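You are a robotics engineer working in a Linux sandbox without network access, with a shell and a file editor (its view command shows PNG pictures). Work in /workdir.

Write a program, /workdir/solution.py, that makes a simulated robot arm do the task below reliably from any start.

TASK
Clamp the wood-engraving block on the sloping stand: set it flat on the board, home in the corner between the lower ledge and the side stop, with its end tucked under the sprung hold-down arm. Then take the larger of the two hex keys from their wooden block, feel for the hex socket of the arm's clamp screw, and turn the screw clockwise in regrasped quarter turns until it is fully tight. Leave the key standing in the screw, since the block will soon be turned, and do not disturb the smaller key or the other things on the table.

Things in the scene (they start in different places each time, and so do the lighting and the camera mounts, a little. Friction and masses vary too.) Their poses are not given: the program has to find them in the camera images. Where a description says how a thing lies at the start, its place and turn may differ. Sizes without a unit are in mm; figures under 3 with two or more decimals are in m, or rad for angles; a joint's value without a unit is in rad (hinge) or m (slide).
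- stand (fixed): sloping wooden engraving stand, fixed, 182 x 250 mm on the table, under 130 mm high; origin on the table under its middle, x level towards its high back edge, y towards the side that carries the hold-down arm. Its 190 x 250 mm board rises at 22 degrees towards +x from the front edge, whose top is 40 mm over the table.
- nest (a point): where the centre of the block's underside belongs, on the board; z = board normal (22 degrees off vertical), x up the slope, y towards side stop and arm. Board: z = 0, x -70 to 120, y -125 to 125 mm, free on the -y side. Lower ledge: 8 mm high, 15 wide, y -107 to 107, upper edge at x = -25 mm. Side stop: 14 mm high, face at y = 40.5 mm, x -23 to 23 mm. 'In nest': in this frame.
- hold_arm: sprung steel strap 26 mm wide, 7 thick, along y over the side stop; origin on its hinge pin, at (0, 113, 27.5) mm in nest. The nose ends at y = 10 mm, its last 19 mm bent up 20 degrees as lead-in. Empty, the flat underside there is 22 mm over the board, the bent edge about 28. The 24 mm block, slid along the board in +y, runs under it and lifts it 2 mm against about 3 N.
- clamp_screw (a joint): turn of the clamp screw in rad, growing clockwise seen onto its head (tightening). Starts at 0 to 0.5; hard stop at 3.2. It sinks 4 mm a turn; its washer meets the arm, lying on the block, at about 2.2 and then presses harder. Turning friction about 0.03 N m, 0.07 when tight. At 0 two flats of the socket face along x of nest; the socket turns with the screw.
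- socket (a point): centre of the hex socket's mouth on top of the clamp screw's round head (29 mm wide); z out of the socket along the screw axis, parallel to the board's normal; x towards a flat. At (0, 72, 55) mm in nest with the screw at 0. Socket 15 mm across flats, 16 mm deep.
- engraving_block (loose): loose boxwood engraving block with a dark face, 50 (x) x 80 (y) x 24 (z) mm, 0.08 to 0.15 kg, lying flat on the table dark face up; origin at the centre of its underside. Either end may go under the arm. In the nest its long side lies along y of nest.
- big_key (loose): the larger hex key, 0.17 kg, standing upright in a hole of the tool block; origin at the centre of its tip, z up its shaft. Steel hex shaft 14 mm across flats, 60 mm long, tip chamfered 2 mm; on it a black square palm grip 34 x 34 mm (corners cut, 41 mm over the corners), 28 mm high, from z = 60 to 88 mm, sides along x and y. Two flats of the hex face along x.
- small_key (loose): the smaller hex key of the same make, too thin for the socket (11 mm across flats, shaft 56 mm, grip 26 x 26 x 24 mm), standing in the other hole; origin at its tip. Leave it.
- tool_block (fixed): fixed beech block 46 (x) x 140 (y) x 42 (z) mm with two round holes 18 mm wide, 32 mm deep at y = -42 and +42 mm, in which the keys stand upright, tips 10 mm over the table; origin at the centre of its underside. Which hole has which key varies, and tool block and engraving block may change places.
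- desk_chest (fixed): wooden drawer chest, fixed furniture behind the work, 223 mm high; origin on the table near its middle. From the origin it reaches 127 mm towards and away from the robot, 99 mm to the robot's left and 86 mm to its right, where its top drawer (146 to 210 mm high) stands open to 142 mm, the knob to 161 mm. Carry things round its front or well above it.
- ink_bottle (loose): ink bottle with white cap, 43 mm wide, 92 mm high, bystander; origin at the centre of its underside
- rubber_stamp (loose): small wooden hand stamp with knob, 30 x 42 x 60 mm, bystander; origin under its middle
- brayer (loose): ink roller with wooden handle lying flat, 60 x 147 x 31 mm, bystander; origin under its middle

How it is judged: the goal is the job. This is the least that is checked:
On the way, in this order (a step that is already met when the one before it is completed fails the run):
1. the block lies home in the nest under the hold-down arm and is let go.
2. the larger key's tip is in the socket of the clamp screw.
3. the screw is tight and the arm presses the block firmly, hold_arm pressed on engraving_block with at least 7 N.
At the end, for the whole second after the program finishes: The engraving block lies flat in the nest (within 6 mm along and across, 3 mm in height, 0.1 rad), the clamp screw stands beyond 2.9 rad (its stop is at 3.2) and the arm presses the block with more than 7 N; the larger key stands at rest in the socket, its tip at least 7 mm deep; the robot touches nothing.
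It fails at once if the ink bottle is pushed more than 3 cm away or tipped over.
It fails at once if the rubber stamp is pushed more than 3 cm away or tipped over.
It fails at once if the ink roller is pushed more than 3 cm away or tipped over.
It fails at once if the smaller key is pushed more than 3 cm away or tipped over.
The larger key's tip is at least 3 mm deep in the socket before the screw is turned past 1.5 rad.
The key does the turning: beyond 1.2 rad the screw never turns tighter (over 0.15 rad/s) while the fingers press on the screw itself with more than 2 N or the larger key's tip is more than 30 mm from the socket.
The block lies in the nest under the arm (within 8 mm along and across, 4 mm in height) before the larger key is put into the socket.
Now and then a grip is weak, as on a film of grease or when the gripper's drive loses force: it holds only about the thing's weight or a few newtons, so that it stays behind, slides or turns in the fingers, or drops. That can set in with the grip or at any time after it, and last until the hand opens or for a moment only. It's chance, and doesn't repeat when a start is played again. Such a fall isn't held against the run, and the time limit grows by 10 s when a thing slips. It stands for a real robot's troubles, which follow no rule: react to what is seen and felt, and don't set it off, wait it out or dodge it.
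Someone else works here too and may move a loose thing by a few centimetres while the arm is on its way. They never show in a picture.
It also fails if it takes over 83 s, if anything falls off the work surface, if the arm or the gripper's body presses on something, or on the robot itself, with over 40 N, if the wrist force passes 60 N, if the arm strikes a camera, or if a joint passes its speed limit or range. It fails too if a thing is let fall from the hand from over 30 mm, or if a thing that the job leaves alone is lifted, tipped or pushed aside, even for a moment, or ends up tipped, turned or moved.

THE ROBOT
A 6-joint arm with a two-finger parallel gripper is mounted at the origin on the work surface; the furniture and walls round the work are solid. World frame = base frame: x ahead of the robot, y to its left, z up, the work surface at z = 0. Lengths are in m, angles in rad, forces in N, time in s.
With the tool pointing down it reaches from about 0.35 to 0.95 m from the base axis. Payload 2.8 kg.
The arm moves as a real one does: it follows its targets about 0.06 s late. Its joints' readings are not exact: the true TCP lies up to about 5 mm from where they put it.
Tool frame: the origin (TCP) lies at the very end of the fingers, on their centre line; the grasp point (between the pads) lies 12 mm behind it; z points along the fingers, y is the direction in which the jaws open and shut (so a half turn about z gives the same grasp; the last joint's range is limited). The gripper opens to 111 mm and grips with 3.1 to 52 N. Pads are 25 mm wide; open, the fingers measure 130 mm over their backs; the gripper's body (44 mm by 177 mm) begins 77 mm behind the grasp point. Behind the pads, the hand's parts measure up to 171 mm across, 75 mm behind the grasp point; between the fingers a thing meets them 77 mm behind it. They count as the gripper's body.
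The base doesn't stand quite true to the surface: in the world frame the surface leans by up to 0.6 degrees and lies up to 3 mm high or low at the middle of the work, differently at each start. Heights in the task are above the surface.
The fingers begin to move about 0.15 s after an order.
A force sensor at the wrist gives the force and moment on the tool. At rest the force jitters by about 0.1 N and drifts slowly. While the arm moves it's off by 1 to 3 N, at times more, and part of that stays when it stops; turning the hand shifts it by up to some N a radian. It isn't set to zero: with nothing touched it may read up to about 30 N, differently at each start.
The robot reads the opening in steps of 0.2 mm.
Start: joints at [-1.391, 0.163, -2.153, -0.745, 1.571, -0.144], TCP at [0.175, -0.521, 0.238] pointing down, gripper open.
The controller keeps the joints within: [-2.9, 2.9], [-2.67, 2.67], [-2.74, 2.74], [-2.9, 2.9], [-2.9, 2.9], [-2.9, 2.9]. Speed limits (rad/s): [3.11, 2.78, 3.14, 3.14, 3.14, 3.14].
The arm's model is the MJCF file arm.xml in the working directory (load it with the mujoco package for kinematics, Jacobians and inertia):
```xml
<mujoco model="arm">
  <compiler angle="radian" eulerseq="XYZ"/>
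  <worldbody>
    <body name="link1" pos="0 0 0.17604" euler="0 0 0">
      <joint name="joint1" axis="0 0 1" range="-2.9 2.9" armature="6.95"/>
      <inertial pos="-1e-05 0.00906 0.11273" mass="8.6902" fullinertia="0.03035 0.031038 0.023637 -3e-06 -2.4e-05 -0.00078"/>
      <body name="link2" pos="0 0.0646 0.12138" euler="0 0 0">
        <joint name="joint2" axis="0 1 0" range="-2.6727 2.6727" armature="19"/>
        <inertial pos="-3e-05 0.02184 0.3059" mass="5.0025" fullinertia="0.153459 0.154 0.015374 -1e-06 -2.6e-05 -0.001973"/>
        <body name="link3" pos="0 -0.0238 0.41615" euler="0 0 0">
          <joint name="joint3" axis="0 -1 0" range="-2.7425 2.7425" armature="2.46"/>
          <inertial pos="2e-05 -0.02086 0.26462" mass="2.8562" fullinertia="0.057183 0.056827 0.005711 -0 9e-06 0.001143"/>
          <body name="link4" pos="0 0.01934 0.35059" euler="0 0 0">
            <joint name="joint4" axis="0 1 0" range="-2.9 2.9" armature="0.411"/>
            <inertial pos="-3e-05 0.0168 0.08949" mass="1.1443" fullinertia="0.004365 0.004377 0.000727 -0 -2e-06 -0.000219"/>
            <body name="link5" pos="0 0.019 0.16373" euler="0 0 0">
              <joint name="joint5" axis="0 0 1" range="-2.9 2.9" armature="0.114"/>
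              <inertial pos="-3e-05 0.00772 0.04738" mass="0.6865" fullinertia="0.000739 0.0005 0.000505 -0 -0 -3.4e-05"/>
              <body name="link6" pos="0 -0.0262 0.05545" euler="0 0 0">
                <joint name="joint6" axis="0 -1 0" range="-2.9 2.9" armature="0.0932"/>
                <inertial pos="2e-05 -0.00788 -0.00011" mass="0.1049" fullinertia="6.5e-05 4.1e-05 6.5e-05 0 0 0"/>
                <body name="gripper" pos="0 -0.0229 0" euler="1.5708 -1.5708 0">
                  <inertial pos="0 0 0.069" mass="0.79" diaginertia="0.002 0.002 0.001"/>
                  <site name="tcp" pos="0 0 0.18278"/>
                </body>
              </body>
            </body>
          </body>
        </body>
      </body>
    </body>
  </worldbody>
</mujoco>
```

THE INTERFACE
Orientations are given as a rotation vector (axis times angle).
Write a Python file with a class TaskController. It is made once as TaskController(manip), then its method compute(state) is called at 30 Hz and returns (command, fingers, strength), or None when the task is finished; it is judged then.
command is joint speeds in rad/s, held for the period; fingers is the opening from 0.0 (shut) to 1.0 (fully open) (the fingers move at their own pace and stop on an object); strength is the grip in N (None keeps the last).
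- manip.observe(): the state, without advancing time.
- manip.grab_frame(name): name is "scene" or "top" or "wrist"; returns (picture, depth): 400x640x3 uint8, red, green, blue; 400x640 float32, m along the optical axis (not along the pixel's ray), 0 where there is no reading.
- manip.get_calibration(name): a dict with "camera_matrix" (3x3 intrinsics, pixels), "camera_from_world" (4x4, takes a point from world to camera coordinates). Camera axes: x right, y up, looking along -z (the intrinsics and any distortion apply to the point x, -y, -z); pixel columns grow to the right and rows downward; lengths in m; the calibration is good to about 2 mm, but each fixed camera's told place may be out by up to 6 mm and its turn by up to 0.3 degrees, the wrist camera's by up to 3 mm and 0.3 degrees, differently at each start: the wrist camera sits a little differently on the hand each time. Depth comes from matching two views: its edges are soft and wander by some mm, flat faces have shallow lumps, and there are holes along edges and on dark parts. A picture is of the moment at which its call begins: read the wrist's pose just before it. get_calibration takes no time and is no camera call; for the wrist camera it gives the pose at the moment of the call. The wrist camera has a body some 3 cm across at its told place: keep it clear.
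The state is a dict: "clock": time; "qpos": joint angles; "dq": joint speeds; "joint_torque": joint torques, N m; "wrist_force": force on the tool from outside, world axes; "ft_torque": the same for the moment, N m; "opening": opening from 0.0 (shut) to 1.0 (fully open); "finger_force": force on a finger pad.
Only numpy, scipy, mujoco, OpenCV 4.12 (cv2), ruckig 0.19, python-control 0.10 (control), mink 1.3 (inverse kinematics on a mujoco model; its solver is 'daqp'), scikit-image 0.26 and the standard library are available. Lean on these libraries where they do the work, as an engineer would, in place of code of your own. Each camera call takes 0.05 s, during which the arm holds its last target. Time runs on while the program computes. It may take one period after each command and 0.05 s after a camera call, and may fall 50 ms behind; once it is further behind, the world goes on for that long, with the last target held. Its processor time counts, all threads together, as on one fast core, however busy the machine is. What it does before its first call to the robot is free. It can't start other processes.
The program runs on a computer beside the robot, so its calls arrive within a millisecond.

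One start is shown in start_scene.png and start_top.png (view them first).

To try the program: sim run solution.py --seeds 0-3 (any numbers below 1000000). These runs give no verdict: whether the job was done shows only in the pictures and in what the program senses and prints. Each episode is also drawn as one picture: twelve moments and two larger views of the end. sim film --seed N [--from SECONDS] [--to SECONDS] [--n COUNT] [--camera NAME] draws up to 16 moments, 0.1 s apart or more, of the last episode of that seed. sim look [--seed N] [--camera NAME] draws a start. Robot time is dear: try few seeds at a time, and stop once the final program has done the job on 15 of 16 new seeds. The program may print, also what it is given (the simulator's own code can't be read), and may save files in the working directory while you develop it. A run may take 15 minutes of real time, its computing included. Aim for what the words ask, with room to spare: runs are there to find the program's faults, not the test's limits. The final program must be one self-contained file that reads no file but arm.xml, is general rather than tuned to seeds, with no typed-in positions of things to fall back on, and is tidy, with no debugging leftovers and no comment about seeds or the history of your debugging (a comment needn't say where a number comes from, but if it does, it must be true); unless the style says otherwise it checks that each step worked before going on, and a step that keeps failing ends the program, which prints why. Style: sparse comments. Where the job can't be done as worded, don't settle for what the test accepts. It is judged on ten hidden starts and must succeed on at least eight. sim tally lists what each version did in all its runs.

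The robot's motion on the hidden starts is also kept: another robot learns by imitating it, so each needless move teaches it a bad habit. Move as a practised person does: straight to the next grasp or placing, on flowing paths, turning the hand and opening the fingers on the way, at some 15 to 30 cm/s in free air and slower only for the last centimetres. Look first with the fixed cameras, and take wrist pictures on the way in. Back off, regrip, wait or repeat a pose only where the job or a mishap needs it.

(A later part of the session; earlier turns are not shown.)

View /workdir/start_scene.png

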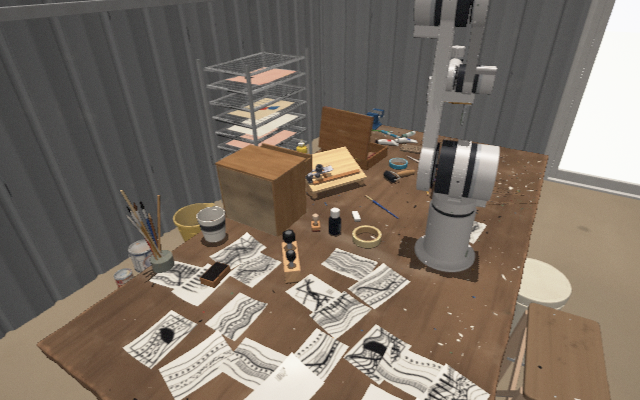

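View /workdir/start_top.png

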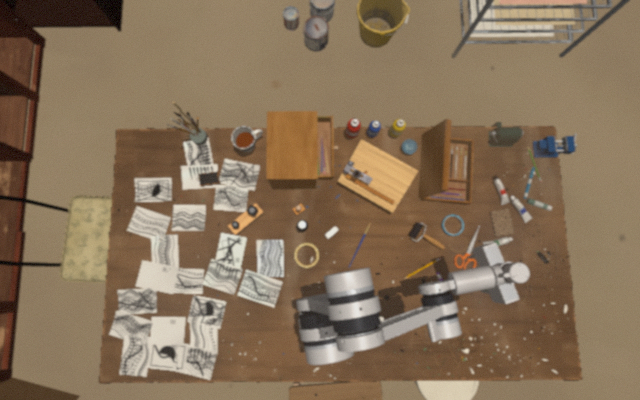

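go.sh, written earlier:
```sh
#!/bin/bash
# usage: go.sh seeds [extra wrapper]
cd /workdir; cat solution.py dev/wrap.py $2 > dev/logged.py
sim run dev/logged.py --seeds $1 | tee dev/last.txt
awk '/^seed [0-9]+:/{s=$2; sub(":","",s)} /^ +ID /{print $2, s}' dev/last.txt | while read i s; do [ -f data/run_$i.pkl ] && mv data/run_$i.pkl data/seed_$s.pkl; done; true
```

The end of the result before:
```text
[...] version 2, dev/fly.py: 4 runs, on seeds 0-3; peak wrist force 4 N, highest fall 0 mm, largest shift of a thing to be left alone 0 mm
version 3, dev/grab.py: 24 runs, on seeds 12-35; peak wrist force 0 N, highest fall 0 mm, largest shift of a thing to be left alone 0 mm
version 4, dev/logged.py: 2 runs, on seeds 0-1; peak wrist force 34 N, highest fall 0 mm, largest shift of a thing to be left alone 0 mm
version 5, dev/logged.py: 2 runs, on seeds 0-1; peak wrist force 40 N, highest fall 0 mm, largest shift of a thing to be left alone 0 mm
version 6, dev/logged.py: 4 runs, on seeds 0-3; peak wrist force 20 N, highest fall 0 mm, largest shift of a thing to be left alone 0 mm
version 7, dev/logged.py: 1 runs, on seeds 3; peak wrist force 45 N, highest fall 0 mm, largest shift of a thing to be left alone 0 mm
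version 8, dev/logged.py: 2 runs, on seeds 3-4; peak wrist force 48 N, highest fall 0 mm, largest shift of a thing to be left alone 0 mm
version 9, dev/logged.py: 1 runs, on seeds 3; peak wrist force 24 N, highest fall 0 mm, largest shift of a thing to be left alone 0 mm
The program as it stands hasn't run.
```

```bash
cd /workdir; cp solution.py dev/v9.py; PYTHONPATH=dev python - <<'E'
from ed import Ed
e=Ed(); rep,between=e.rep,e.between
between("SLOPE = np.radians(22)","class Stop",'''SLOPE = np.radians(22)
BLOCK = np.array([0.050, 0.080, 0.024])
KEY_WIDTH, KEY_SHAFT, KEY_LENGTH, KEY_TOP = 0.034, 0.060, 0.088, 0.098
KEY_LYING = 0.165  # slope of a key that rests on its tip and grip
SOCKET_Y, SOCKET_Z, SOCKET_DEPTH = 0.072, 0.055, 0.016
SCREW_STOP, SCREW_PITCH = 3.2, 0.004 / (2 * np.pi)
CHEST_HALF, CHEST_LEFT, CHEST_RIGHT, CHEST_TOP, DRAWER_FRONT = 0.127, 0.099, -0.086, 0.223, -0.142
CHEST_BOXES = np.array([[(-CHEST_HALF, CHEST_RIGHT, -1), (CHEST_HALF, CHEST_LEFT, CHEST_TOP)],
                        [(-0.115, DRAWER_FRONT, -1), (0.115, 0, 0.21)],
                        [(-0.012, -0.161, -1), (0.012, 0, 0.19)]])

FAST, SLOW = 0.28, 0.08
HAND_HEIGHT, LOAD_HEIGHT = 0.165, 0.145
BLOCK_PINCH = 0.012  # fingertips over the block's underside, clear of the ledge
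BLOCK_GRIP, KEY_GRIP = 30.0, 50.0
BLOCK_GAP, KEY_GAP, REGRASP_GAP = 0.074, 0.066, 0.050
TRIES = 5

# The key is loose in the socket: it rests tilted downhill, and it lags and leads the screw.
REST_TILT, PLAY, WIND_UP = -0.09, 0.25, 0.3
# Held straight it slips before the screw is tight, so for the last stretch it is cocked and pressed aside.
COCK_FROM, COCK_TILT, COCK_FORCE = 2.75, 0.21, 13.0
ARC = 1.85
TURNS = np.radians(np.arange(-180, 151, 15))


''')
rep('''def block_outline(x, y):
    return rectangle(x, y, BLOCK[0] / 2, BLOCK[1] / 2)


''','')
rep('''def raised(x, by):
    return x + [0, 0, by, 0, 0, 0, 0]
''','''def shifted(x, by):
    return np.r_[x[:3] + by, x[3:]]


def at_height(x, z):
    return np.r_[x[:2], z, x[3:]]
''')
between("    def shade(self","def camera_offset",'''    def is_dark(self, world):
        """Whether the block shows its dark face at this place rather than the red of bare wood."""
        u, v = self.pixels(world)
        red, _, blue = cv2.getRectSubPix(self.colour, (5, 5), (float(u), float(v))).mean((0, 1))
        return red - blue < 30


''')
between("class Survey:","def see_socket",'''def on_board(nest, world):
    x, y, _ = np.moveaxis(nest.into(world), -1, 0)
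    return rectangle(x - 0.025, y, 0.095, 0.125) < 0


class Survey:
    """A height map of the table, for finding things roughly. Given the nest, its board counts as table."""
    CELL = 0.004
    MIDDLE = np.array([0.5, 0.0])
    HALF = np.array([100, 180])

    def __init__(self, view, ceiling=0.26, nest=None):
        half = self.HALF * self.CELL
        lo, hi = np.r_[self.MIDDLE - half, -0.04], np.r_[self.MIDDLE + half, ceiling]
        p = view.points(WORLD, lo, hi)
        height = fit_plane(WORLD, p[p[:, 2] < 0.035][::5], (0.03, 0.015, 0.008, 0.008)).into(p)[:, 2]
        if nest is not None:
            over = nest.into(p)[:, 2]
            height = np.where(on_board(nest, p) & (over > -0.015), over, height)
        shape = 2 * self.HALF + 1
        index = np.ravel_multi_index(np.rint((p[:, :2] - lo[:2]) / self.CELL).astype(int).T, shape)

        def spread(weights):
            return cv2.GaussianBlur(np.bincount(index, weights, shape.prod()).reshape(shape), (3, 3), 0.6)

        count = spread(np.ones(len(p)))
        self.height = spread(height) / np.maximum(count, 1e-6)
        self.seen = count > 0.05

    def find(self, model, radius, turns, top, height=None, hidden=False):
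        """The best match as (misfit in shares of the height top, frame on the table)."""
        height = np.clip((self.height if height is None else height), -top, 2 * top)
        m = match(height, self.seen & np.logical_not(hidden), self.CELL, model, radius, np.radians(turns), 0.5 * top)
        return m.error / top, WORLD.moved(self.MIDDLE[0] + m.x, self.MIDDLE[1] + m.y, turn=m.turn)

    def chest(self):
        def model(x, y):
            d = rectangle(x, y - (CHEST_LEFT + CHEST_RIGHT) / 2, CHEST_HALF, (CHEST_LEFT - CHEST_RIGHT) / 2)
            return np.clip(0.3 - d / 0.012, 0, 1), d < 0.02

        return self.find(model, 0.15, [0], 1.0, np.clip((self.height - CHEST_TOP) / 0.05 + 1, 0, 1))

    def nest(self):
        def model(x, y):
            d = rectangle(x, y, 0.088, 0.125)
            return (0.04 + (x + 0.088) * np.tan(SLOPE)) * (d < 0), (np.abs(d) > 0.007) & (d < 0.02) & (x < 0.08)

        overhung = cv2.dilate((self.height > 0.135).astype(np.uint8), np.ones((5, 5))) > 0
        error, stand = self.find(model, 0.18, np.arange(-90, 91, 6), 0.06, hidden=overhung)
        return error, Frame(stand.out([-0.025 * np.cos(SLOPE), 0, 0.04 + 0.07 * np.sin(SLOPE)]), stand.R @ rot(y=-SLOPE))

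    def block(self, size):
        def model(x, y):
            d = rectangle(x, y, size[0] / 2, size[1] / 2)
            return size[2] * np.clip(0.5 - d / 0.008, 0, 1), d < 0.016

        return self.find(model, 0.07, np.arange(-100, 101, 12.5), size[2])

    def tool_block(self):
        def model(x, y):
            d = rectangle(x, y, 0.023, 0.07)
            return np.where(np.hypot(x, np.abs(y) - 0.042) < 0.015, 0.085, 0.042 * (d < 0)), d < 0.016

        return self.find(model, 0.095, np.arange(-100, 101, 10), 0.06)

    def larger_key(self, tool_block):
        keys = [tool_block.moved(0, y, KEY_TOP - KEY_LENGTH) for y in (-0.042, 0.042)]
        return max(keys, key=lambda key: np.maximum(self.columns(key.p, 0.026)[:, 2] - 0.045, 0).sum())

    def lying_key(self):
        """The frame lies under the foot of the grip, with x towards the tip."""
        def model(x, y):
            grip, shaft = rectangle(x + 0.012, y, 0.014, 0.017), rectangle(x - 0.03, y, 0.03, 0.008)
            heights = np.maximum(0.035 * np.clip(0.5 - grip / 0.008, 0, 1),
                                 (0.024 - KEY_LYING * x) * np.clip(0.5 - shaft / 0.008, 0, 1))
            return heights, np.minimum(grip, shaft) < 0.014

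        return self.find(model, 0.076, np.arange(-190, 191, 10), 0.03)

    def columns(self, near, radius):
        """Whatever stands on the table round a place, as (x, y, height)."""
        cells = np.argwhere(self.seen & (cv2.medianBlur(self.height.astype(np.float32), 3) > 0.03))
        p = np.c_[self.MIDDLE + (cells - self.HALF) * self.CELL, self.height[tuple(cells.T)]]
        return p[np.linalg.norm(p[:, :2] - near[:2], axis=1) < radius]


def see_surface(view, near):
    """The table or board on which the frame near lies, at its place."""
    if near.R[2, 2] > 0.98:
        near = WORLD.moved(near.p[0], near.p[1])
    return fit_plane(near, view.points(near, (-0.14, -0.14, -0.018), (0.14, 0.14, 0.018), 4), (0.008, 0.004, 0.003))


def see_block(view, guess, size):
    """The centre of the block's underside; size is its extent as it lies."""
    def outline(x, y):
        return rectangle(x, y, size[0] / 2, size[1] / 2)

    top = see_surface(view, guess).moved(z=size[2])
    face, _ = view.face(top, outline, 0.048, 0.075, np.arange(-100, 101, 10), 0.003, 0.005, 0.012)
    half = np.r_[0.35 * size[:2], 0.012]
    propped = fit_plane(face, view.points(face, -half, half), (0.008, 0.003, 0.002))
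    if propped.R[:, 2] @ face.R[:, 2] < np.cos(0.05):
        face = propped
    face, error = view.face(face, outline, 0.048, 0.006, np.arange(-8, 9, 2), 0.001)
    if error > 0.38:
        raise Mishap("the block is not where it was seen")
    return face.moved(z=-size[2])


def see_standing_key(view, guess):
    top = see_surface(view, guess).moved(z=KEY_TOP)
    face, _ = view.face(top, key_top, 0.022, 0.1, np.arange(-50, 51, 10), 0.0015)
    face, error = view.face(face, key_top, 0.022, 0.005, np.arange(-16, 17, 4), 0.0007)
    if error > 0.4:
        raise Mishap("the larger key is not in the tool block")
    return face.moved(z=-KEY_LENGTH)


''')
rep("radius + rim, turns, 0.4)","radius + rim, np.radians(turns), 0.4)")
rep("np.radians(np.arange(-30, 31, 10))","np.arange(-30, 31, 10)")
rep("np.radians(np.arange(-20, 21, 5))","np.arange(-20, 21, 5)")
between("    ledge, error = view.face","    nest = Frame(nest.p, ledge.R)",'''    ledge, _ = view.face(nest.moved(-0.0325, 0, 0.008), lambda x, y: rectangle(x, y, 0.0075, 0.107),
                         0.107, 0.024, np.arange(-7.5, 8, 1.5), 0.002)
''')
rep('''    print("key fit", v, np.mean(np.abs(misfit(v)) < 0.0012))
''','')
between("    spread = [np.std(hex","# ---------------------------------------------------------------- motion",'''    return QUARTER * np.argmin([np.std(hexagon(x, y, 0.014)), np.std(hexagon(y, x, 0.014))])


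# ---------------------------------------------------------------- touch

class ForceSensor:
    """The wrist's wrench, less an offset that turns with the hand and is learnt while the hand is empty."""

    def __init__(self):
        self.recent = deque(maxlen=8)
        self.normal, self.moment = np.diag([0.3] * 9 + [1e-6] * 6), np.zeros(15)
        self.model, self.zero = np.zeros(15), np.zeros(6)

    def add(self, state, R):
        A = np.c_[np.zeros((6, 9)), np.eye(6)]
        A[:3, :3] = A[3:, 3:6] = R
        A[3:, 6:9] = np.cross(R.T, [0, 0, 1]).T
        reading = np.r_[state["wrist_force"], state["ft_torque"]]
        self.recent.append((A, reading))
        if len(self.recent) == 1:
            self.tare()
        if state["finger_force"] < 0.1 and np.linalg.norm(self.wrench(1)[:3]) < 8.0:
            self.normal += A.T @ A
            self.moment += A.T @ reading

    def tare(self):
        self.model = np.linalg.solve(self.normal, self.moment)
        self.zero = np.median([reading - A @ self.model for A, reading in self.recent], axis=0)

    def wrench(self, samples=2):
        return np.mean([reading - A @ self.model for A, reading in list(self.recent)[-samples:]], axis=0) - self.zero

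    @property
    def force(self):
        return self.wrench()[:3]


''')
rep("if np.linalg.norm(stroke.delta[:3]) > 0.012 or abs(stroke.delta[5]) > 0.25:","if np.linalg.norm(stroke.delta[:3]) > 0.015:")
between("# ---------------------------------------------------------------- the job",None,'''# ---------------------------------------------------------------- the job

class TaskController:
    def __init__(self, manip):
        self.manip = manip
        self.arm, self.sensor = Arm(), ForceSensor()
        self.motion = self.servo = None
        self.fingers, self.strength = 1.0, BLOCK_GRIP
        self.held = None  # width of the thing in the fingers
        self.lean = 0.0  # the hand's lean against that thing
        self.offset = np.zeros(3)
        self.block_size, self.block_roll = BLOCK, 0
        self.key_lying, self.room = False, None
        self.job = self.run()

    def compute(self, state):
        self.state, self.hand = state, self.arm.hand(state["qpos"])
        self.sensor.add(state, self.hand.R)
        if self.motion is None:
            self.motion, self.servo = Motion(self.arm, state["qpos"]), Servo(self.arm, state["qpos"])
        try:
            next(self.job)
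        except StopIteration:
            return None
        except (Stop, Mishap) as why:
            print(f"Stopped: {why}")
            return None
        return self.servo.speeds(self.motion.step(), state), self.fingers, self.strength

    def run(self):
        self.offset = camera_offset(self.look())
        self.survey = s = Survey(self.look("top"))
        found = {"chest": s.chest(), "stand": s.nest(), "block": s.block(BLOCK), "tool block": s.tool_block()}
        for name, (error, _) in found.items():
            if error > 0.4:
                raise Stop(f"the {name} is not to be found")
        self.chest, self.nest, self.block, self.tool_block = (frame for _, frame in found.values())
        self.key, self.spare_place = s.larger_key(self.tool_block), self.block
        yield
        yield from self.attempt(self.place_block, self.recover_block)
        yield from self.attempt(self.place_key, self.recover_key)
        tight = yield from self.tighten()
        yield from self.withdraw()
        if not tight:
            raise Stop(f"the key keeps slipping in the socket, with the screw at about {self.screw:.2f} rad")
        print("Done: the block is home, the screw is tight and the key stands in it.")

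    def attempt(self, step, recover):
        for left in reversed(range(TRIES)):
            try:
                return (yield from step())
            except Mishap as why:
                if not left:
                    raise Stop(f"{step.__name__} keeps failing: {why}")
                print(f"{self.state['clock']:.1f} s: {why}; trying again")
            yield from self.settle()
            yield from recover()

    # senses

    def look(self, name="wrist"):
        hand = self.arm.hand(self.manip.observe()["qpos"])
        view = View(self.manip.get_calibration(name), *self.manip.grab_frame(name), hand)
        if name == "wrist":
            view.shift(self.offset)
        return view

    @property
    def gap(self):
        return self.state["opening"] * STROKE

    @property
    def weak(self):
        return self.state["finger_force"] < 0.5 * self.strength

    def held_frame(self, hand):
        return Frame(hand.out(self.motion.point), hand.R @ DOWN @ rot(y=-self.lean))

    def adopt(self, hand, frame):
        """Steer by this frame of the held thing from now on."""
        self.motion.steer_by(hand.into(frame.p))
        up = -frame.R.T @ hand.R[:, 2]
        self.lean = np.arctan2(up[0], up[2])

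    # planning

    def chest_distance(self, points):
        p = self.chest.into(points)[:, None]
        return np.linalg.norm(p - np.clip(p, CHEST_BOXES[:, 0], CHEST_BOXES[:, 1]), axis=-1).min(1)

    def obstacles(self, near, radius):
        """What stands round a place, but for the chest and the things that are ours to move."""
        p = self.survey.columns(near, radius)
        return p[(np.linalg.norm(p[:, :2] - self.spare_place.p[:2], axis=1) > 0.06) & (p[:, 2] < 0.15)][::2]

    def clearance(self, x, opening, columns=()):
        """The least room that the hand has at a pose, with its joints' margins counted as room too."""
        q = self.arm.joints(x)
        s = self.arm.spheres(q, opening)
        room = self.chest_distance(s[:, :3])
        if len(columns):
            across = cdist(s[:, :2], columns[:, :2])
            room = np.minimum(room, np.hypot(across, np.maximum(s[:, 2:3] - columns[:, 2], 0)).min(1))
        return min(np.min(room - s[:, 3]), 0.3 * (self.arm.margin(q) - 0.02))

    def travel(self, x, height):
        """Plan a way to x that rises to the given height, rounds the chest's front and keeps off the base."""
        m = self.motion
        if m.goal[2] < height - 0.03:
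            m.then(at_height(m.goal, height))
        start = m.goal
        right, left = (self.chest.out([-CHEST_HALF - 0.085, y, 0])[:2] for y in (DRAWER_FRONT - 0.05, CHEST_LEFT + 0.06))
        room = min(0.06, 0.95 * self.chest_distance(np.array([np.r_[p[:2], 0] for p in (start, x)])).min())
        inner = min(0.38, 0.97 * np.hypot(*start[:2]), 0.97 * np.hypot(*x[:2]))
        ways = []
        for corners in ([], [right], [left], [right, left], [left, right]):
            way = np.array([start[:2], *corners, x[:2]])
            p = np.linspace(way[:-1], way[1:], 20).reshape(-1, 2)
            free = self.chest_distance(np.c_[p, 0 * p[:, 0]]).min() > room and np.hypot(*p.T).min() > inner
            ways.append((not free, np.cumsum(np.linalg.norm(np.diff(way, axis=0), axis=1)), corners))
        _, run, corners = min(ways, key=lambda w: (w[0], w[1][-1]))
        for corner, share in zip(corners, run / max(run[-1], 1e-6)):
            via = start + share * (x - start)
            via[:5] = *corner, max(via[2], height), 0, 0
            m.then(via)
        m.then(x)

    # moves

    def tick(self):
        yield
        if self.held and self.gap < self.held - 0.005:
            raise Mishap("it slipped out of the fingers")

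    def follow(self, before_end=0.0, limit=20.0):
        while self.motion.remaining > before_end:
            yield from self.tick()
            if np.linalg.norm(self.sensor.force) > limit:
                self.motion.halt()
                raise Mishap("the hand met something")

    def settle(self):
        """Come to rest after a mishap, and see whether the fingers still hold the thing."""
        self.motion.halt(coast=np.linalg.norm(self.sensor.force) < 8.0)
        for _ in range(10):
            yield
        self.motion.halt()
        if self.held and self.gap < self.held - 0.005:
            self.held = None

    def grip(self, width, strength):
        self.fingers, self.strength = 0.0, strength
        gaps = deque(maxlen=3)
        for k in range(45):
            yield
            gaps.append(self.gap)
            if k > 8 and np.ptp(gaps) < 0.0005:
                break
        if abs(self.gap - width) > 0.004:
            raise Mishap(f"the fingers closed to {1000 * self.gap:.0f} mm, not {1000 * width:.0f}")
        self.held = width

    def release(self, gap):
        self.held, self.fingers = None, gap / STROKE
        for _ in range(45):
            yield
            if self.gap > gap - 0.005:
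                return
        raise Stop("the fingers do not open")

    def reach(self, grasp, gap):
        """Bring the open hand down to a grasp pose. On the way, yields once for a closer look to be taken."""
        m = self.motion
        m.steer_by(np.zeros(3))
        self.fingers = gap / STROKE
        if np.linalg.norm(m.goal[:3] - grasp[:3]) < 0.025 and np.abs(m.goal[3:] - grasp[3:]).max() < 0.2:
            m.then(grasp, SLOW)
            return False
        up = work_frame(grasp).R[:, 2] if abs(grasp[3]) + abs(grasp[4]) < 0.7 else WORLD.R[:, 2]
        self.travel(shifted(grasp, up * max((HAND_HEIGHT - grasp[2]) / up[2], 0.1)), HAND_HEIGHT)
        m.then(shifted(grasp, 0.03 * up), 0.18)
        m.then(grasp, SLOW)
        return True

    def take(self, plan, see, gap, width, strength, meanwhile=()):
        """Grasp at plan(), which see(view) brings up to date on the way in."""
        m = self.motion
        if self.reach(plan(), gap):
            yield from meanwhile
            yield from self.follow(1.15)
            see(self.look())
            yield
            m.amend(plan())
        self.sensor.tare()
        grasp = m.goal
        yield from self.follow(0.2, limit=10.0)
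        yield from self.grip(width, strength)
        return grasp

    def lift_off(self):
        """Watch the grip while the thing leaves its place; if it is weak, set the thing down again."""
        m = self.motion
        start = m.now.copy()
        while m.remaining > 0 and np.linalg.norm(m.now[:3] - start[:3]) < 0.025:
            yield from self.tick()
            if self.weak:
                m.halt(coast=True)
                for _ in range(5):
                    yield
                m.halt()
                m.then(start, SLOW)
                yield from self.follow(0.15, limit=10.0)
                yield from self.release(self.held + 0.024)
                raise Mishap("the grip is weak")

    def lay_down(self, x, gap):
        """Carry the held thing to a pose on the table and let it go."""
        m = self.motion
        self.travel(at_height(x, LOAD_HEIGHT), LOAD_HEIGHT)
        m.then(shifted(x, [0, 0, 0.012]), 0.18)
        yield from self.follow(0.2)
        self.sensor.tare()
        m.drift[2] = -0.015
        while self.sensor.force[2] < 3.0 and m.now[2] > x[2] - 0.008:
            yield from self.tick()
        m.halt()
        yield from self.release(gap)

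    def search(self, find):
        """Rise and look for a lost thing with the wrist camera, then the top one. find(survey) is a match."""
        m = self.motion
        m.steer_by(np.zeros(3))
        self.fingers = 1.0
        m.then(at_height(m.goal, max(m.goal[2], HAND_HEIGHT)))
        m.then(np.r_[m.goal[:2], 0.24, 0, 0, m.goal[5], 0])
        yield from self.follow()
        for name in ("wrist", "top"):
            view = self.look(name)
            error, place, *rest = find(Survey(view, 0.18, self.nest))
            yield
            if error < 0.3:
                sunk = self.nest.into(place.p)[2] / self.nest.R[2, 2]
                if on_board(self.nest, place.p - [0, 0, sunk]):
                    place = Frame(place.p - [0, 0, sunk], rot(*tilt_to(self.nest.R[:, 2])) @ place.R)
                return view, place, *rest
        raise Stop("the thing that was dropped is not to be found")

    # the block

    def see_block(self, view):
        self.block = see_block(view, self.block, self.block_size)

    def block_grasp(self):
        """The pose for taking the block by its middle, leaning only if the hand needs room."""
        columns = self.obstacles(self.block.p, 0.2)
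        if on_board(self.nest, self.block.p):
            columns = ()
        home = self.nest.moved(z=BLOCK_PINCH, turn=QUARTER)
        options = []
        for lean in (0.0, 0.12, -0.12, 0.24, -0.24, 0.36):
            at_home = self.clearance(pose(home, lean), BLOCK_GAP)
            for turn in (QUARTER, -QUARTER):
                x = pose(self.block.moved(z=BLOCK_PINCH + 0.0125 * abs(lean), turn=turn), lean)
                room = min(self.clearance(x, BLOCK_GAP, columns), at_home + 0.01, 0.02)
                options.append((room - 0.01 * abs(lean) - 0.004 * abs(x[5] - home.yaw), room, x))
            _, room, x = max(options, key=lambda o: o[0])
            if room >= 0.02:
                break
        if room < -0.003:
            raise Stop("there is no room to take the block")
        return x

    def over_nest(self, x, y, z):
        return pose(self.nest.moved(x, y, z, QUARTER), self.lean)

    def place_block(self):
        while self.block_roll:
            yield from self.roll_block()
        by_ledge = False
        if not self.held:
            grasp = yield from self.take(self.block_grasp, self.see_block, BLOCK_GAP, BLOCK[0], BLOCK_GRIP)
            self.adopt(hand_frame(grasp), Frame(self.block.p, work_frame(grasp).R))
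            x, y, z = self.nest.into(self.block.p)
            by_ledge = np.hypot(x, z) < 0.006 and -0.1 < y < 0.01 and abs(grasp[5] - self.over_nest(0, 0, 0)[5]) < 0.12
        if by_ledge:
            self.motion.then(self.over_nest(0.001, y, 0.0005), SLOW)
        else:
            yield from self.carry_block()
        yield from self.slide_home()

    def carry_block(self):
        m = self.motion
        grounded = m.now[2] < 0.03
        self.travel(self.over_nest(0.003, -0.037, 0.09), LOAD_HEIGHT)
        m.then(self.over_nest(0.003, -0.037, 0.025), 0.15)
        m.then(self.over_nest(0.003, -0.037, 0.002), SLOW)
        if grounded:
            yield from self.lift_off()
        yield from self.follow(1.05)
        view = self.look()
        self.see_stand(view)
        self.adopt(view.hand, see_held_block(view, self.held_frame(view.hand)))
        m.amend(self.over_nest(0.003, -0.037, 0.002))
        yield from self.follow(0.25)
        self.sensor.tare()

    def see_stand(self, view):
        self.nest, self.screw = see_nest(view, self.nest)
        self.chest = see_drawer(view, self.chest)

    def slide_home(self):
        """Down on the board, against the ledge, and along both into the corner."""
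        m = self.motion
        yield from self.follow(0.15)
        touched = False
        for _ in range(round(6 / DT)):
            f, p = self.sensor.force @ self.nest.R, self.nest.into(self.hand.out(m.point))
            touched = touched or f[2] > 2.5
            if f[1] < (-9.0 if p[1] > -0.004 else -18.0) or p[2] < (0.001 if self.weak else -0.006) or p[1] > 0.006:
                break
            v = np.array([0.0, 0.0, -0.007])
            if touched:
                v[0] = -0.008 if p[0] > 0.0007 and f[0] < 2.5 else np.clip(0.0005 * (f[0] - 3.0), -0.01, 0.01)
                v[1] = np.clip(3.5 * (-0.002 - p[1]), 0.009, 0.06)
                v[2] = np.clip(0.0003 * (f[2] - 3.0), -0.01, 0.01)
            m.drift[:3] = self.nest.R @ v
            yield from self.tick()
        m.halt()
        m.amend(shifted(m.goal, self.nest.R @ [0.0003, -0.0015, 0]))
        self.block = self.held_frame(self.hand).moved(turn=-QUARTER)
        yield from self.release(0.068)
        view = self.look()
        self.see_stand(view)
        self.check_home(view, 0.0025)
        m.steer_by(np.zeros(3))
        m.then(shifted(m.goal, self.nest.R[:, 2] * 0.04 + [0, 0, 0.05]))

    def check_home(self, view, tolerance):
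        top, error = view.face(self.nest.moved(z=BLOCK[2]), lambda x, y: rectangle(x, y, BLOCK[0] / 2, BLOCK[1] / 2),
                               0.048, 0.012, np.arange(-6, 7, 3), 0.0015)
        off = np.abs(self.nest.into(top.p)[:2]).max()
        if error > 0.4 or off > tolerance or abs(top.yaw - self.nest.yaw) > 0.05:
            raise Mishap("the block is not home")

    def recover_block(self):
        if self.held:
            return
        yield from self.release(max(BLOCK_GAP, self.gap))
        if not self.block_roll and np.linalg.norm(self.hand.p - self.block.p) < 0.06:
            try:
                return self.see_block(self.look())
            except Mishap:
                pass
        yield from self.find_block()

    def find_block(self):
        """Find a block that has fallen, and how many quarter rolls about its y bring its dark face up."""
        sizes = BLOCK, BLOCK[[2, 1, 0]], BLOCK[[2, 0, 1]]
        view, self.block, self.block_size = yield from self.search(
            lambda survey: min((survey.block(size) + (size,) for size in sizes), key=lambda found: found[0]))
        if view.hand.p[2] + 0.3 > view.camera.p[2]:
            self.see_block(view)
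        thick, _, high = self.block_size
        if high == BLOCK[2]:
            self.block_roll = 0 if view.is_dark(self.block.out([0, 0, high])) else 2
        else:
            side = np.sign(self.block.into(view.camera.p)[0])
            self.block_roll = -side if view.is_dark(self.block.out([side * thick / 2, 0, high / 2])) else side

    def roll_block(self):
        """Roll the block a quarter turn about its y and lay it where it was at the start."""
        thick, width, high = self.block_size
        gap = width + 0.022
        sense = np.sign(self.block_roll)
        here, there = self.obstacles(self.block.p, 0.25), self.obstacles(self.spare_place.p, 0.25)
        if on_board(self.nest, self.block.p):
            here = ()
        options = []
        for flip, roll in ((0, sense), (np.pi, -sense)):
            for lean in -roll * np.array([0.55, 0.8, 1.0]):
                x = pose(self.block.moved(z=high / 2 + 0.002, turn=flip), lean)
                for turn in x[5] + np.radians([0, 45, -45, 90, -90]):
                    end = pose(self.spare_place.moved(z=thick / 2 + 0.002, turn=turn - self.spare_place.yaw), lean + roll * QUARTER)
                    room = min(self.clearance(x, gap, here), self.clearance(end, gap, there), 0.02)
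                    options.append((room - 0.002 * abs(end[5] - x[5]), x, end))
        room, x, end = max(options, key=lambda o: o[0])
        if room < -0.005:
            raise Stop("there is no room to turn the block over")
        yield from self.take(lambda: x, lambda view: None, gap, width, BLOCK_GRIP)
        end[2] += self.table_height
        yield from self.lay_down(end, gap)
        yield from self.find_block()

    # the key

    def in_socket(self, tip, turn, tilt, lean):
        """The hand's pose for a key that tilts about the middle of the socket; tip is where it stands untilted."""
        frame = Frame(tip + self.nest.R[:, 2] * SOCKET_DEPTH / 2, self.nest.R @ rot(y=tilt)).moved(z=-SOCKET_DEPTH / 2)
        return pose(frame, lean) + [0, 0, 0, 0, 0, turn, 0]

    def arc_room(self, room, high, side):
        arc = np.linspace(high - ARC, high + 0.1, 13)
        return min(np.interp(arc, TURNS, room[REST_TILT], -1, -1).min(),
                   np.interp(arc[:6], TURNS, room[side * COCK_TILT], -1, -1).min(), 0.015)

    def plan_lean(self):
        """Choose how the hand leans on the key, so that it can turn it clear of the drawer and the elbow's limit."""
        floor = self.nest.out([0, SOCKET_Y, SOCKET_Z - SOCKET_DEPTH])
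        best = -np.inf
        for lean in (0.25, 0.4, 0.55):
            room = {}
            for tilt, gap in ((0.0, KEY_WIDTH), (REST_TILT, REGRASP_GAP), (-COCK_TILT, KEY_WIDTH), (COCK_TILT, KEY_WIDTH)):
                poses = [self.in_socket(floor, turn, tilt, lean) for turn in TURNS]
                room[tilt] = [self.clearance(shifted(x, work_frame(x).R[:, 2] * KEY_SHAFT), gap) for x in poses]
                yield
            merits = np.sort([max(self.arc_room(room, high, side) for side in (-1, 1)) for high in TURNS])
            merit = merits[-1] + 0.3 * merits[-4] - 0.005 * lean
            if merit > best:
                best, self.room, self.key_lean = merit, room, lean
            if merits[-4] >= 0.015:
                break

    def plan_entry(self, near):
        """The hand's turn at which the key enters. Also sets the arc for the quarter turns and the side to cock to."""
        options = []
        for entry in wrap(-self.screw - self.flats + SIXTH * np.arange(6)):
            at_entry = np.interp(entry, TURNS, self.room[0.0], -1, -1)
            for short in (0.0, 0.26, 0.52, 0.78):
                for side in (-1, 1):
                    room = min(at_entry, self.arc_room(self.room, entry + short, side))
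                    merit = room - 0.003 * (short > 0) - 0.001 * abs(entry - near) - 0.0005 * side
                    options.append((merit, entry, entry + short, side))
        _, entry, self.arc_start, self.cock_side = max(options)
        return entry

    def see_key(self, view):
        if self.key_lying:
            self.key = fit_key(view, self.key, 0.024)
        else:
            self.key = see_standing_key(view, self.key)

    def key_grasp(self):
        if self.key_lying:
            return pose(self.key.moved(z=KEY_SHAFT + 0.003), self.lying_lean)
        lean = self.key_lean if self.room else 0.25
        ahead = np.arctan2(self.key.p[1], self.key.p[0])
        poses = [pose(self.key.moved(z=KEY_SHAFT, turn=k * QUARTER), lean) for k in range(4)]
        return max(poses, key=lambda x: min(self.clearance(x, KEY_GAP), 0.025) - 0.005 * abs(x[5] - ahead))

    def take_key(self):
        planning = () if self.room else self.plan_lean()
        grasp = yield from self.take(self.key_grasp, self.see_key, KEY_GAP, KEY_WIDTH, KEY_GRIP, planning)
        self.adopt(hand_frame(grasp), Frame(self.key.p, work_frame(grasp).R))
        self.flats = QUARTER * round(wrap(self.tool_block.yaw - grasp[5]) / QUARTER)

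    def place_key(self):
        m = self.motion
        grounded = not self.held
        if grounded:
            if self.key_lying:
                yield from self.face_lying_key()
            yield from self.take_key()
            m.then(shifted(m.goal, (WORLD if self.key_lying else self.key).R[:, 2] * 0.125), 0.22)
        else:
            m.then(shifted(m.goal, work_frame(m.goal).R[:, 2] * 0.03), 0.15)
        mouth = self.nest.moved(0, SOCKET_Y, SOCKET_Z - SCREW_PITCH * self.screw)
        entry = self.plan_entry(m.goal[5] - mouth.yaw)

        def over(z, skew=0.0):
            return pose(mouth.moved(z=z), self.lean) + [0, 0, 0, 0, 0, entry - skew, 0]

        self.travel(over(0.06), LOAD_HEIGHT - 0.01)
        m.then(over(0.02), 0.12)
        m.then(over(0.001), 0.04)
        if grounded:
            yield from self.lift_off()
        yield from self.follow(0.95)
        view = self.look()
        mouth = Frame(see_socket(view, mouth, 0.006).p, mouth.R)
        guess = self.held_frame(view.hand)
        key = fit_key(view, guess, 0.0155)
        self.adopt(view.hand, key)
        flats = see_flats(view, key)
        if abs(wrap(flats - self.flats, np.pi)) > 0.1:
            self.flats = flats
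            entry = self.plan_entry(entry)
        m.amend(over(0.001, np.arcsin(guess.R[:, 1] @ key.R[:, 0])))
        yield from self.follow(0.2)
        self.sensor.tare()
        yield from self.feel_for_socket(mouth)
        view = self.look()
        self.key = fit_key(view, self.held_frame(view.hand), 0.0155)
        self.adopt(view.hand, self.key)
        x, y, z = mouth.into(self.key.p)
        if z > -0.009 or np.hypot(x, y) > 0.004:
            raise Mishap("the key is not in the socket")
        self.floor = mouth.out([x, y, -SOCKET_DEPTH])
        self.key_turn = self.screw + 0.25 + wrap(mouth.yaw - self.key.yaw - self.flats - self.screw - 0.25, SIXTH)

    def feel_for_socket(self, mouth):
        """Press in lightly, giving way sideways. While the tip is held up, twist it, and circle if it is on top."""
        m = self.motion
        held_up = 0.0
        for _ in range(round(5 / DT)):
            f, depth = self.sensor.force @ mouth.R, -mouth.into(self.hand.out(m.point))[2]
            if depth > SOCKET_DEPTH - 0.002 or held_up > 1.8:
                break
            v = np.r_[0.0007 * (f[:2] - np.clip(f[:2], -1.0, 1.0)), np.clip(0.001 * (f[2] - 6.0), -0.01, 0.003)]
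            if f[2] < 1.5 and (depth > 0.003 or not held_up):
                v[2] = -np.clip(6.0 * (SOCKET_DEPTH - 0.001 - depth), 0.008, 0.025 if depth > 0.003 else 0.012)
            blocked = depth < 0.004 and (f[2] > 4.0 or held_up > 0 and f[2] > 1.5)
            held_up += DT * blocked
            if blocked and depth < 0.0007:
                v[:2] += 0.006 * held_up * np.array([np.cos(7 * held_up), np.sin(7 * held_up)])
            m.drift[:3], m.drift[5] = mouth.R @ v, -0.4 * blocked
            yield from self.tick()
        m.halt()

    def recover_key(self):
        if self.held:
            return
        yield from self.release(max(KEY_GAP, self.gap))
        if np.linalg.norm(self.hand.p[:2] - self.key.out([0, 0, KEY_SHAFT])[:2]) < 0.06:
            try:
                return self.see_key(self.look())
            except Mishap:
                pass
        yield from self.find_key()

    def find_key(self):
        view, place = yield from self.search(Survey.lying_key)
        self.key_lying = True
        self.key = Frame(place.out([0, 0, 0.0172]), place.R @ rot(y=KEY_LYING - QUARTER)).moved(z=-KEY_SHAFT)
        if view.hand.p[2] + 0.3 > view.camera.p[2]:
            self.see_key(view)

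    def face_lying_key(self):
        """Choose the lean for picking up a lying key; if it points the wrong way for that, lay it round first."""
        upright = QUARTER - KEY_LYING
        for _ in range(2):
            here = () if on_board(self.nest, self.key.p) else self.obstacles(self.key.p, 0.3)
            for self.lying_lean in (0.45, 0.6):
                if self.clearance(self.key_grasp(), KEY_GAP, here) > 0.005:
                    return
            self.lying_lean = upright
            if self.clearance(self.key_grasp(), KEY_GAP, here) < 0:
                self.lying_lean -= 0.3
            there = self.obstacles(self.spare_place.p, 0.3)
            places = [self.spare_place.moved(z=0.0177 + self.table_height, turn=turn) for turn in np.radians(np.arange(0, 360, 20))]
            places = [Frame(p.p, p.R @ rot(y=KEY_LYING - QUARTER)) for p in places]
            yield from self.take(self.key_grasp, self.see_key, KEY_GAP, KEY_WIDTH, KEY_GRIP)
            yaw = self.motion.goal[5]
            place = max(places, key=lambda p: min(self.clearance(pose(p, 0.45), KEY_GAP, there), 0.03)
                        - 0.002 * abs(pose(p)[5] - yaw))
            yield from self.lay_down(pose(place, self.lying_lean), KEY_GAP)
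            self.key = place.moved(z=-KEY_SHAFT - 0.003)
            self.see_key(self.look())
        raise Stop("there is no room to pick up the key")

    # the screw

    def axial_torque(self):
        w = self.sensor.wrench(1)
        return (w[3:] + np.cross(self.hand.out(FORCE_SENSOR) - self.floor, w[:3])) @ self.nest.R[:, 2]

    def tighten(self):
        """Turn in regrasped quarter turns until the key bears on the screw's stop. Returns whether it did."""
        m = self.motion
        slips = 0
        for _ in range(3 + TRIES):
            peak = yield from self.turn_key(1.0 + 0.2 * slips)
            yield from self.release(REGRASP_GAP)
            view = self.look()
            guess = self.held_frame(view.hand)
            self.key = fit_key(view, guess, 0.022)
            if self.nest.into(self.key.p)[2] > SOCKET_Z - 0.011:
                raise Stop("the key has left the socket")
            lag = wrap(self.key.yaw - guess.yaw)
            self.key_turn -= lag
            if peak is not None:
                self.screw = peak - WIND_UP
                slips += 1
                if self.screw > SCREW_STOP - 0.1 or slips == 3:
                    return self.screw > SCREW_STOP - 0.1
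                self.key_turn -= SIXTH

            turn = m.goal[5] + lag - self.nest.yaw
            turn += QUARTER * np.floor((self.arc_start + 0.3 - turn) / QUARTER)
            self.lean = self.key_lean
            m.steer_by(DOWN @ rot(y=-self.lean) @ [0, 0, -KEY_SHAFT])
            m.amend(np.r_[pose(self.key)[:5], m.goal[5], self.lean])
            m.amend(np.r_[m.goal[:5], self.nest.yaw + turn, self.lean])
            yield from self.follow(0.25)
            self.sensor.tare()
            yield from self.grip(KEY_WIDTH, KEY_GRIP)
            self.floor = self.key.out([0, 0, SOCKET_DEPTH / 2]) - self.nest.R[:, 2] * SOCKET_DEPTH / 2
        return False

    def turn_key(self, effort):
        """One stroke. If it is the last, returns the key's turn at which the torque peaked."""
        m = self.motion
        n = self.nest.R[:, 2]
        start, before = m.goal[5], self.key_turn
        left, span = SCREW_STOP + WIND_UP - before, start - self.nest.yaw - self.arc_start + ARC
        last = left < span + 0.15
        brisk = COCK_FROM - before
        if not last:
            brisk = min(brisk, span, max((left + PLAY) / 2, QUARTER))
        brisk = max(brisk, 0.0)

        def tilt(angle, aside):
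            x = self.in_socket(self.floor + self.nest.R @ [0.00015 * aside, 0, 0.0002 + 0.005 * abs(angle)], 0, angle, self.lean)
            m.amend(np.r_[x[:5], m.goal[5], self.lean])

        m.then(m.goal - [0, 0, 0, 0, 0, brisk, 0], 0.24)
        if last:
            m.then(m.goal - [0, 0, 0, 0, 0, left - brisk, 0], 0.085)
        tilt(REST_TILT, 0.0)
        aside, cocked, record = 0.0, False, []
        while m.remaining > 0.1:
            if last and not cocked and before + start - m.now[5] > COCK_FROM - 0.3:
                tilt(self.cock_side * COCK_TILT * effort, self.cock_side * COCK_FORCE * effort)
                cocked = True
            aside = min(aside + cocked * DT / 0.6, 1.0)
            f = self.sensor.force @ self.nest.R + [aside * self.cock_side * COCK_FORCE * effort, 0, -1.0 - 2.0 * aside]
            m.drift[:3] = self.nest.R @ np.r_[0.0006 * (f[:2] - np.clip(f[:2], -1.5, 1.5)), 0.0002 * f[2]]
            yield from self.tick()
            if aside == 1.0:
                record.append((before + start - m.now[5], self.axial_torque()))
            if self.weak or np.linalg.norm(f) > 35.0 or abs(self.axial_torque()) > 1.0:
                print(f"{self.state['clock']:.1f} s: " + ("the grip is weak" if self.weak else "the hand met something")
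                      + "; regrasping")
                m.halt()
                last = False
                break
        m.drift[:] = 0
        peak = None
        if last:
            turns, torques = np.transpose(record)
            torques = uniform_filter1d(torques, 7, mode="nearest")
            peak = turns[torques > torques.max() - 0.03][-1] if torques.max() > 0.1 else turns[0]
            m.amend(m.goal + [0, 0, 0, 0, 0, WIND_UP * (peak > SCREW_STOP + WIND_UP - 0.1), 0])
        if cocked:
            tilt(REST_TILT, 0.0)
            yield from self.follow(0.2, limit=45.0)
        self.key_turn = before + start - m.goal[5]
        return peak

    def withdraw(self):
        m = self.motion
        m.amend(np.r_[pose(self.key)[:5], m.goal[5:]])
        m.then(shifted(m.goal, self.key.R[:, 2] * 0.07), 0.2)
        yield from self.follow()
        view = self.look()
        key = fit_key(view, self.key, 0.022)
        if self.nest.into(key.p)[2] > SOCKET_Z - 0.011:
            raise Stop("the key has left the socket")
''')
rep("from scipy.optimize import least_squares\n","from scipy.ndimage import uniform_filter1d\nfrom scipy.optimize import least_squares\nfrom scipy.spatial.distance import cdist\n")
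rep('''    def joints(self, x, point=(0.0, 0.0, 0.0)):''','''    def joints(self, x):''')
rep("hand = hand_frame(x, point)\n","hand = hand_frame(x)\n")
rep('''        self.block = see_block(view, self.block, self.block_size)
''','''        self.block = see_block(view, self.block, self.block_size)
        if self.table_height is None:
            self.table_height = self.block.p[2]
''')
rep("self.block_size, self.block_roll = BLOCK, 0\n","self.block_size, self.block_roll, self.table_height = BLOCK, 0, None\n")
e.save()
E
cat > dev/wrap.py <<'E'

import pickle as _pk, traceback as _tb, time as _time
_Base = TaskController
class TaskController(_Base):
    VERIFY=True
    def __init__(s, manip):
        super().__init__(manip); s._log=[]; s._views=[]; s._id=None; s._turns=[]
        np.set_printoptions(precision=4,suppress=True,linewidth=200)
    def _where(s):
        g=s.job; n=[]
        while g is not None and getattr(g,'gi_frame',None) is not None: n.append(g.gi_frame.f_code.co_name); g=g.gi_yieldfrom
        return '/'.join(n)
    def look(s, name="wrist"):
        v=super().look(name)
        s._views.append(dict(name=name,t=s.state['clock'],where=s._log[-1]['where'] if s._log else '',K=v.K,camera=tuple(v.camera),hand=tuple(v.hand),colour=v.colour,depth=v.depth,point=s.motion.point.copy(),lean=s.lean,now=s.motion.now.copy(),nest=tuple(s.nest) if hasattr(s,'nest') else None))
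        return v
    def plan_entry(s,near):
        e=super().plan_entry(near); print('entry %.2f arc %.2f side %d lean %.2f room %.1f screw %.2f flats %.2f nest'%(e,s.arc_start,s.cock_side,s.key_lean,1e3*s.arc_room(s.room,s.arc_start,s.cock_side),s.screw,s.flats),s.nest.p,round(s.nest.yaw,2)); return e
    def turn_key(s,effort):
        a=s.key_turn; s._turns.append((s.state['clock'],a,s.motion.goal[5])); p=yield from super().turn_key(effort); print('t %.1f START %.3f to %.3f peak'%(s.state['clock'],a,s.key_turn),p); return p
    def withdraw(s):
        if not s.VERIFY: return (yield from super().withdraw())
        m=s.motion; print('rest',round(s.key_turn,2),s.nest.into(s.key.p))
        m.then(pose(s.key,s.lean)*[1,1,1,1,1,0,1]+[0,0,0,0,0,m.goal[5]+wrap(s.key.yaw-m.goal[5]),0]); yield from s.follow(.1)
        yield from s.grip(KEY_WIDTH,50.)
        m.then(np.r_[m.goal[:3],tilt_to(s.nest.R[:,2]),m.goal[5:]]); m.then(shifted(m.goal,s.nest.R[:,2]*.05),.1); yield from s.follow(0,50)
        f=see_socket(s.look(),s.nest.moved(0,.072,.053),.006); print('FINAL',s.nest.into(f.p),round((s.nest.yaw-f.yaw-.4)%SIXTH+.4+2*SIXTH,2))
    def compute(s, st):
        if s._id is None: s._id=int(abs(st['wrist_force'][0])*1e4)%100000; print('ID',s._id)
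        t=_time.process_time()
        try: r=super().compute(st)
        except Exception: print(_tb.format_exc()); r=None
        m=s.motion; cpu=_time.process_time()-t
        s._log.append(dict(st,qc=m.q.copy(),now=m.now.copy(),point=m.point.copy(),zero=np.r_[st['wrist_force'],st['ft_torque']]-s.sensor.wrench(1),fingers=s.fingers,where=s._where(),cpu=cpu,hand=tuple(s.hand),T=s.axial_torque() if hasattr(s,'floor') else 0))
        if r is None:
            _pk.dump(dict(log=s._log,views=s._views,nest=tuple(s.nest),turns=s._turns),open(f'data/run_{s._id}.pkl','wb'))
        return r
E
cat > dev/t8.py <<'E'
import os,sys,re; os.chdir('/workdir'); sys.path.insert(0,'dev')
from t3 import *
import matplotlib; matplotlib.use('Agg'); import matplotlib.pyplot as plt
S=sys.argv[1:]; f,a=plt.subplots(len(S),2,figsize=(20,max(8,2.2*len(S))),squeeze=False)
for k,s in enumerate(S):
    d=pickle.load(open(f'data/seed_{s}.pkl','rb')); N=Frame(*d['nest']); T=d['turns']+[(999,)]
    for (t0,a0,y0),nx in zip(T[:-1],T[1:]):
        L=[l for l in d['log'] if t0<=l['clock']<nx[0] and l['where'].endswith('turn_key/tick')]
        if not L: continue
        g=lambda k:np.array([l[k] for l in L]); x=a0+y0-g('now')[:,5]
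        a[k,0].plot(x,g('T'),'.-'); a[k,1].set_prop_cycle(None); a[k,1].plot(x,(g('wrist_force')-g('zero')[:,:3])@N.R)
    a[k,0].set_ylabel(s); a[k,0].grid(); a[k,1].grid()
plt.tight_layout(); plt.savefig('pics/a.png')
E
dev/go.sh 1-4; python dev/t8.py 1 2 3 4
```

View /workdir/pics/a.png

```text
seed 1: ran (33.21 s, 0.16 s of it while the program computed)
  peaks (forces smoothed over 0.04 s; joint_speed as a share of its limit): {'wrist_N': 19.85, 'joint_speed': 0.51}
  printed:
    ID 11864
    entry -0.39 arc -0.39 side -1 lean 0.25 room 2.3 screw 0.39 flats 0.00 nest [ 0.5582 -0.1548  0.0671] -0.12
    t 23.9 START 0.406 to 2.078 peak None
    t 29.3 START 1.924 to 3.200 peak 3.434086973755324
    rest 3.06 [0.0022 0.0724 0.0387]
    FINAL [0.0022 0.0723 0.0536] 3.01
    Done: the block is home, the screw is tight and the key stands in it.
seed 2: ran (31.82 s, 0.14 s of it while the program computed)
  peaks (forces smoothed over 0.04 s; joint_speed as a share of its limit): {'wrist_N': 23.89, 'joint_speed': 0.61}; upsets: ['engraving_block was moved 19 mm at 4.0 s']
  printed:
    ID 3113
    entry 1.67 arc 1.67 side 1 lean 0.25 room 15.0 screw 0.42 flats 0.00 nest [ 0.4682 -0.1814  0.0663] -0.5
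    t 22.6 START 0.416 to 2.083 peak None
    t 28.1 START 1.958 to 3.200 peak 3.498396007433173
    rest 3.15 [0.002  0.0731 0.0381]
    FINAL [0.0018 0.073  0.0533] 3.18
    Done: the block is home, the screw is tight and the key stands in it.
seed 3: ran (32.59 s, 0.14 s of it while the program computed)
  peaks (forces smoothed over 0.04 s; joint_speed as a share of its limit): {'wrist_N': 26.08, 'joint_speed': 0.67}; upsets: ['engraving_block was moved 25 mm at 3.5 s']
  printed:
    ID 37738
    entry 1.64 arc 1.64 side 1 lean 0.25 room 15.0 screw 0.46 flats 0.00 nest [ 0.4854 -0.2239  0.065 ] -0.29
    t 23.3 START 0.438 to 2.094 peak None
    t 28.8 START 1.923 to 3.200 peak 3.498830394536747
    rest 3.13 [0.0019 0.073  0.0383]
    FINAL [0.0016 0.073  0.0532] 3.24
    Done: the block is home, the screw is tight and the key stands in it.
seed 4: ran (35.23 s, 0.16 s of it while the program computed)
  peaks (forces smoothed over 0.04 s; joint_speed as a share of its limit): {'wrist_N': 18.9, 'joint_speed': 0.66}
  printed:
    ID 94073
    entry -1.36 arc -0.58 side 1 lean 0.25 room 3.3 screw 0.31 flats 0.00 nest [ 0.5082 -0.1566  0.0707] -0.51
    t 22.6 START 0.311 to 1.336 peak None
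    t 26.4 START 1.159 to 2.730 peak None
    t 31.6 START 2.518 to 3.200 peak 3.4953290278389266
    rest 3.15 [0.002  0.0727 0.0385]
    FINAL [0.0019 0.0727 0.0536] 3.17
    Done: the block is home, the screw is tight and the key stands in it.
seed 1 drawn, picture: /workdir/pics/film_56_1.png
seed 2 drawn, picture: /workdir/pics/film_56_2.png
seed 3 drawn, picture: /workdir/pics/film_56_3.png
seed 4 drawn, picture: /workdir/pics/film_56_4.png
4 run
```

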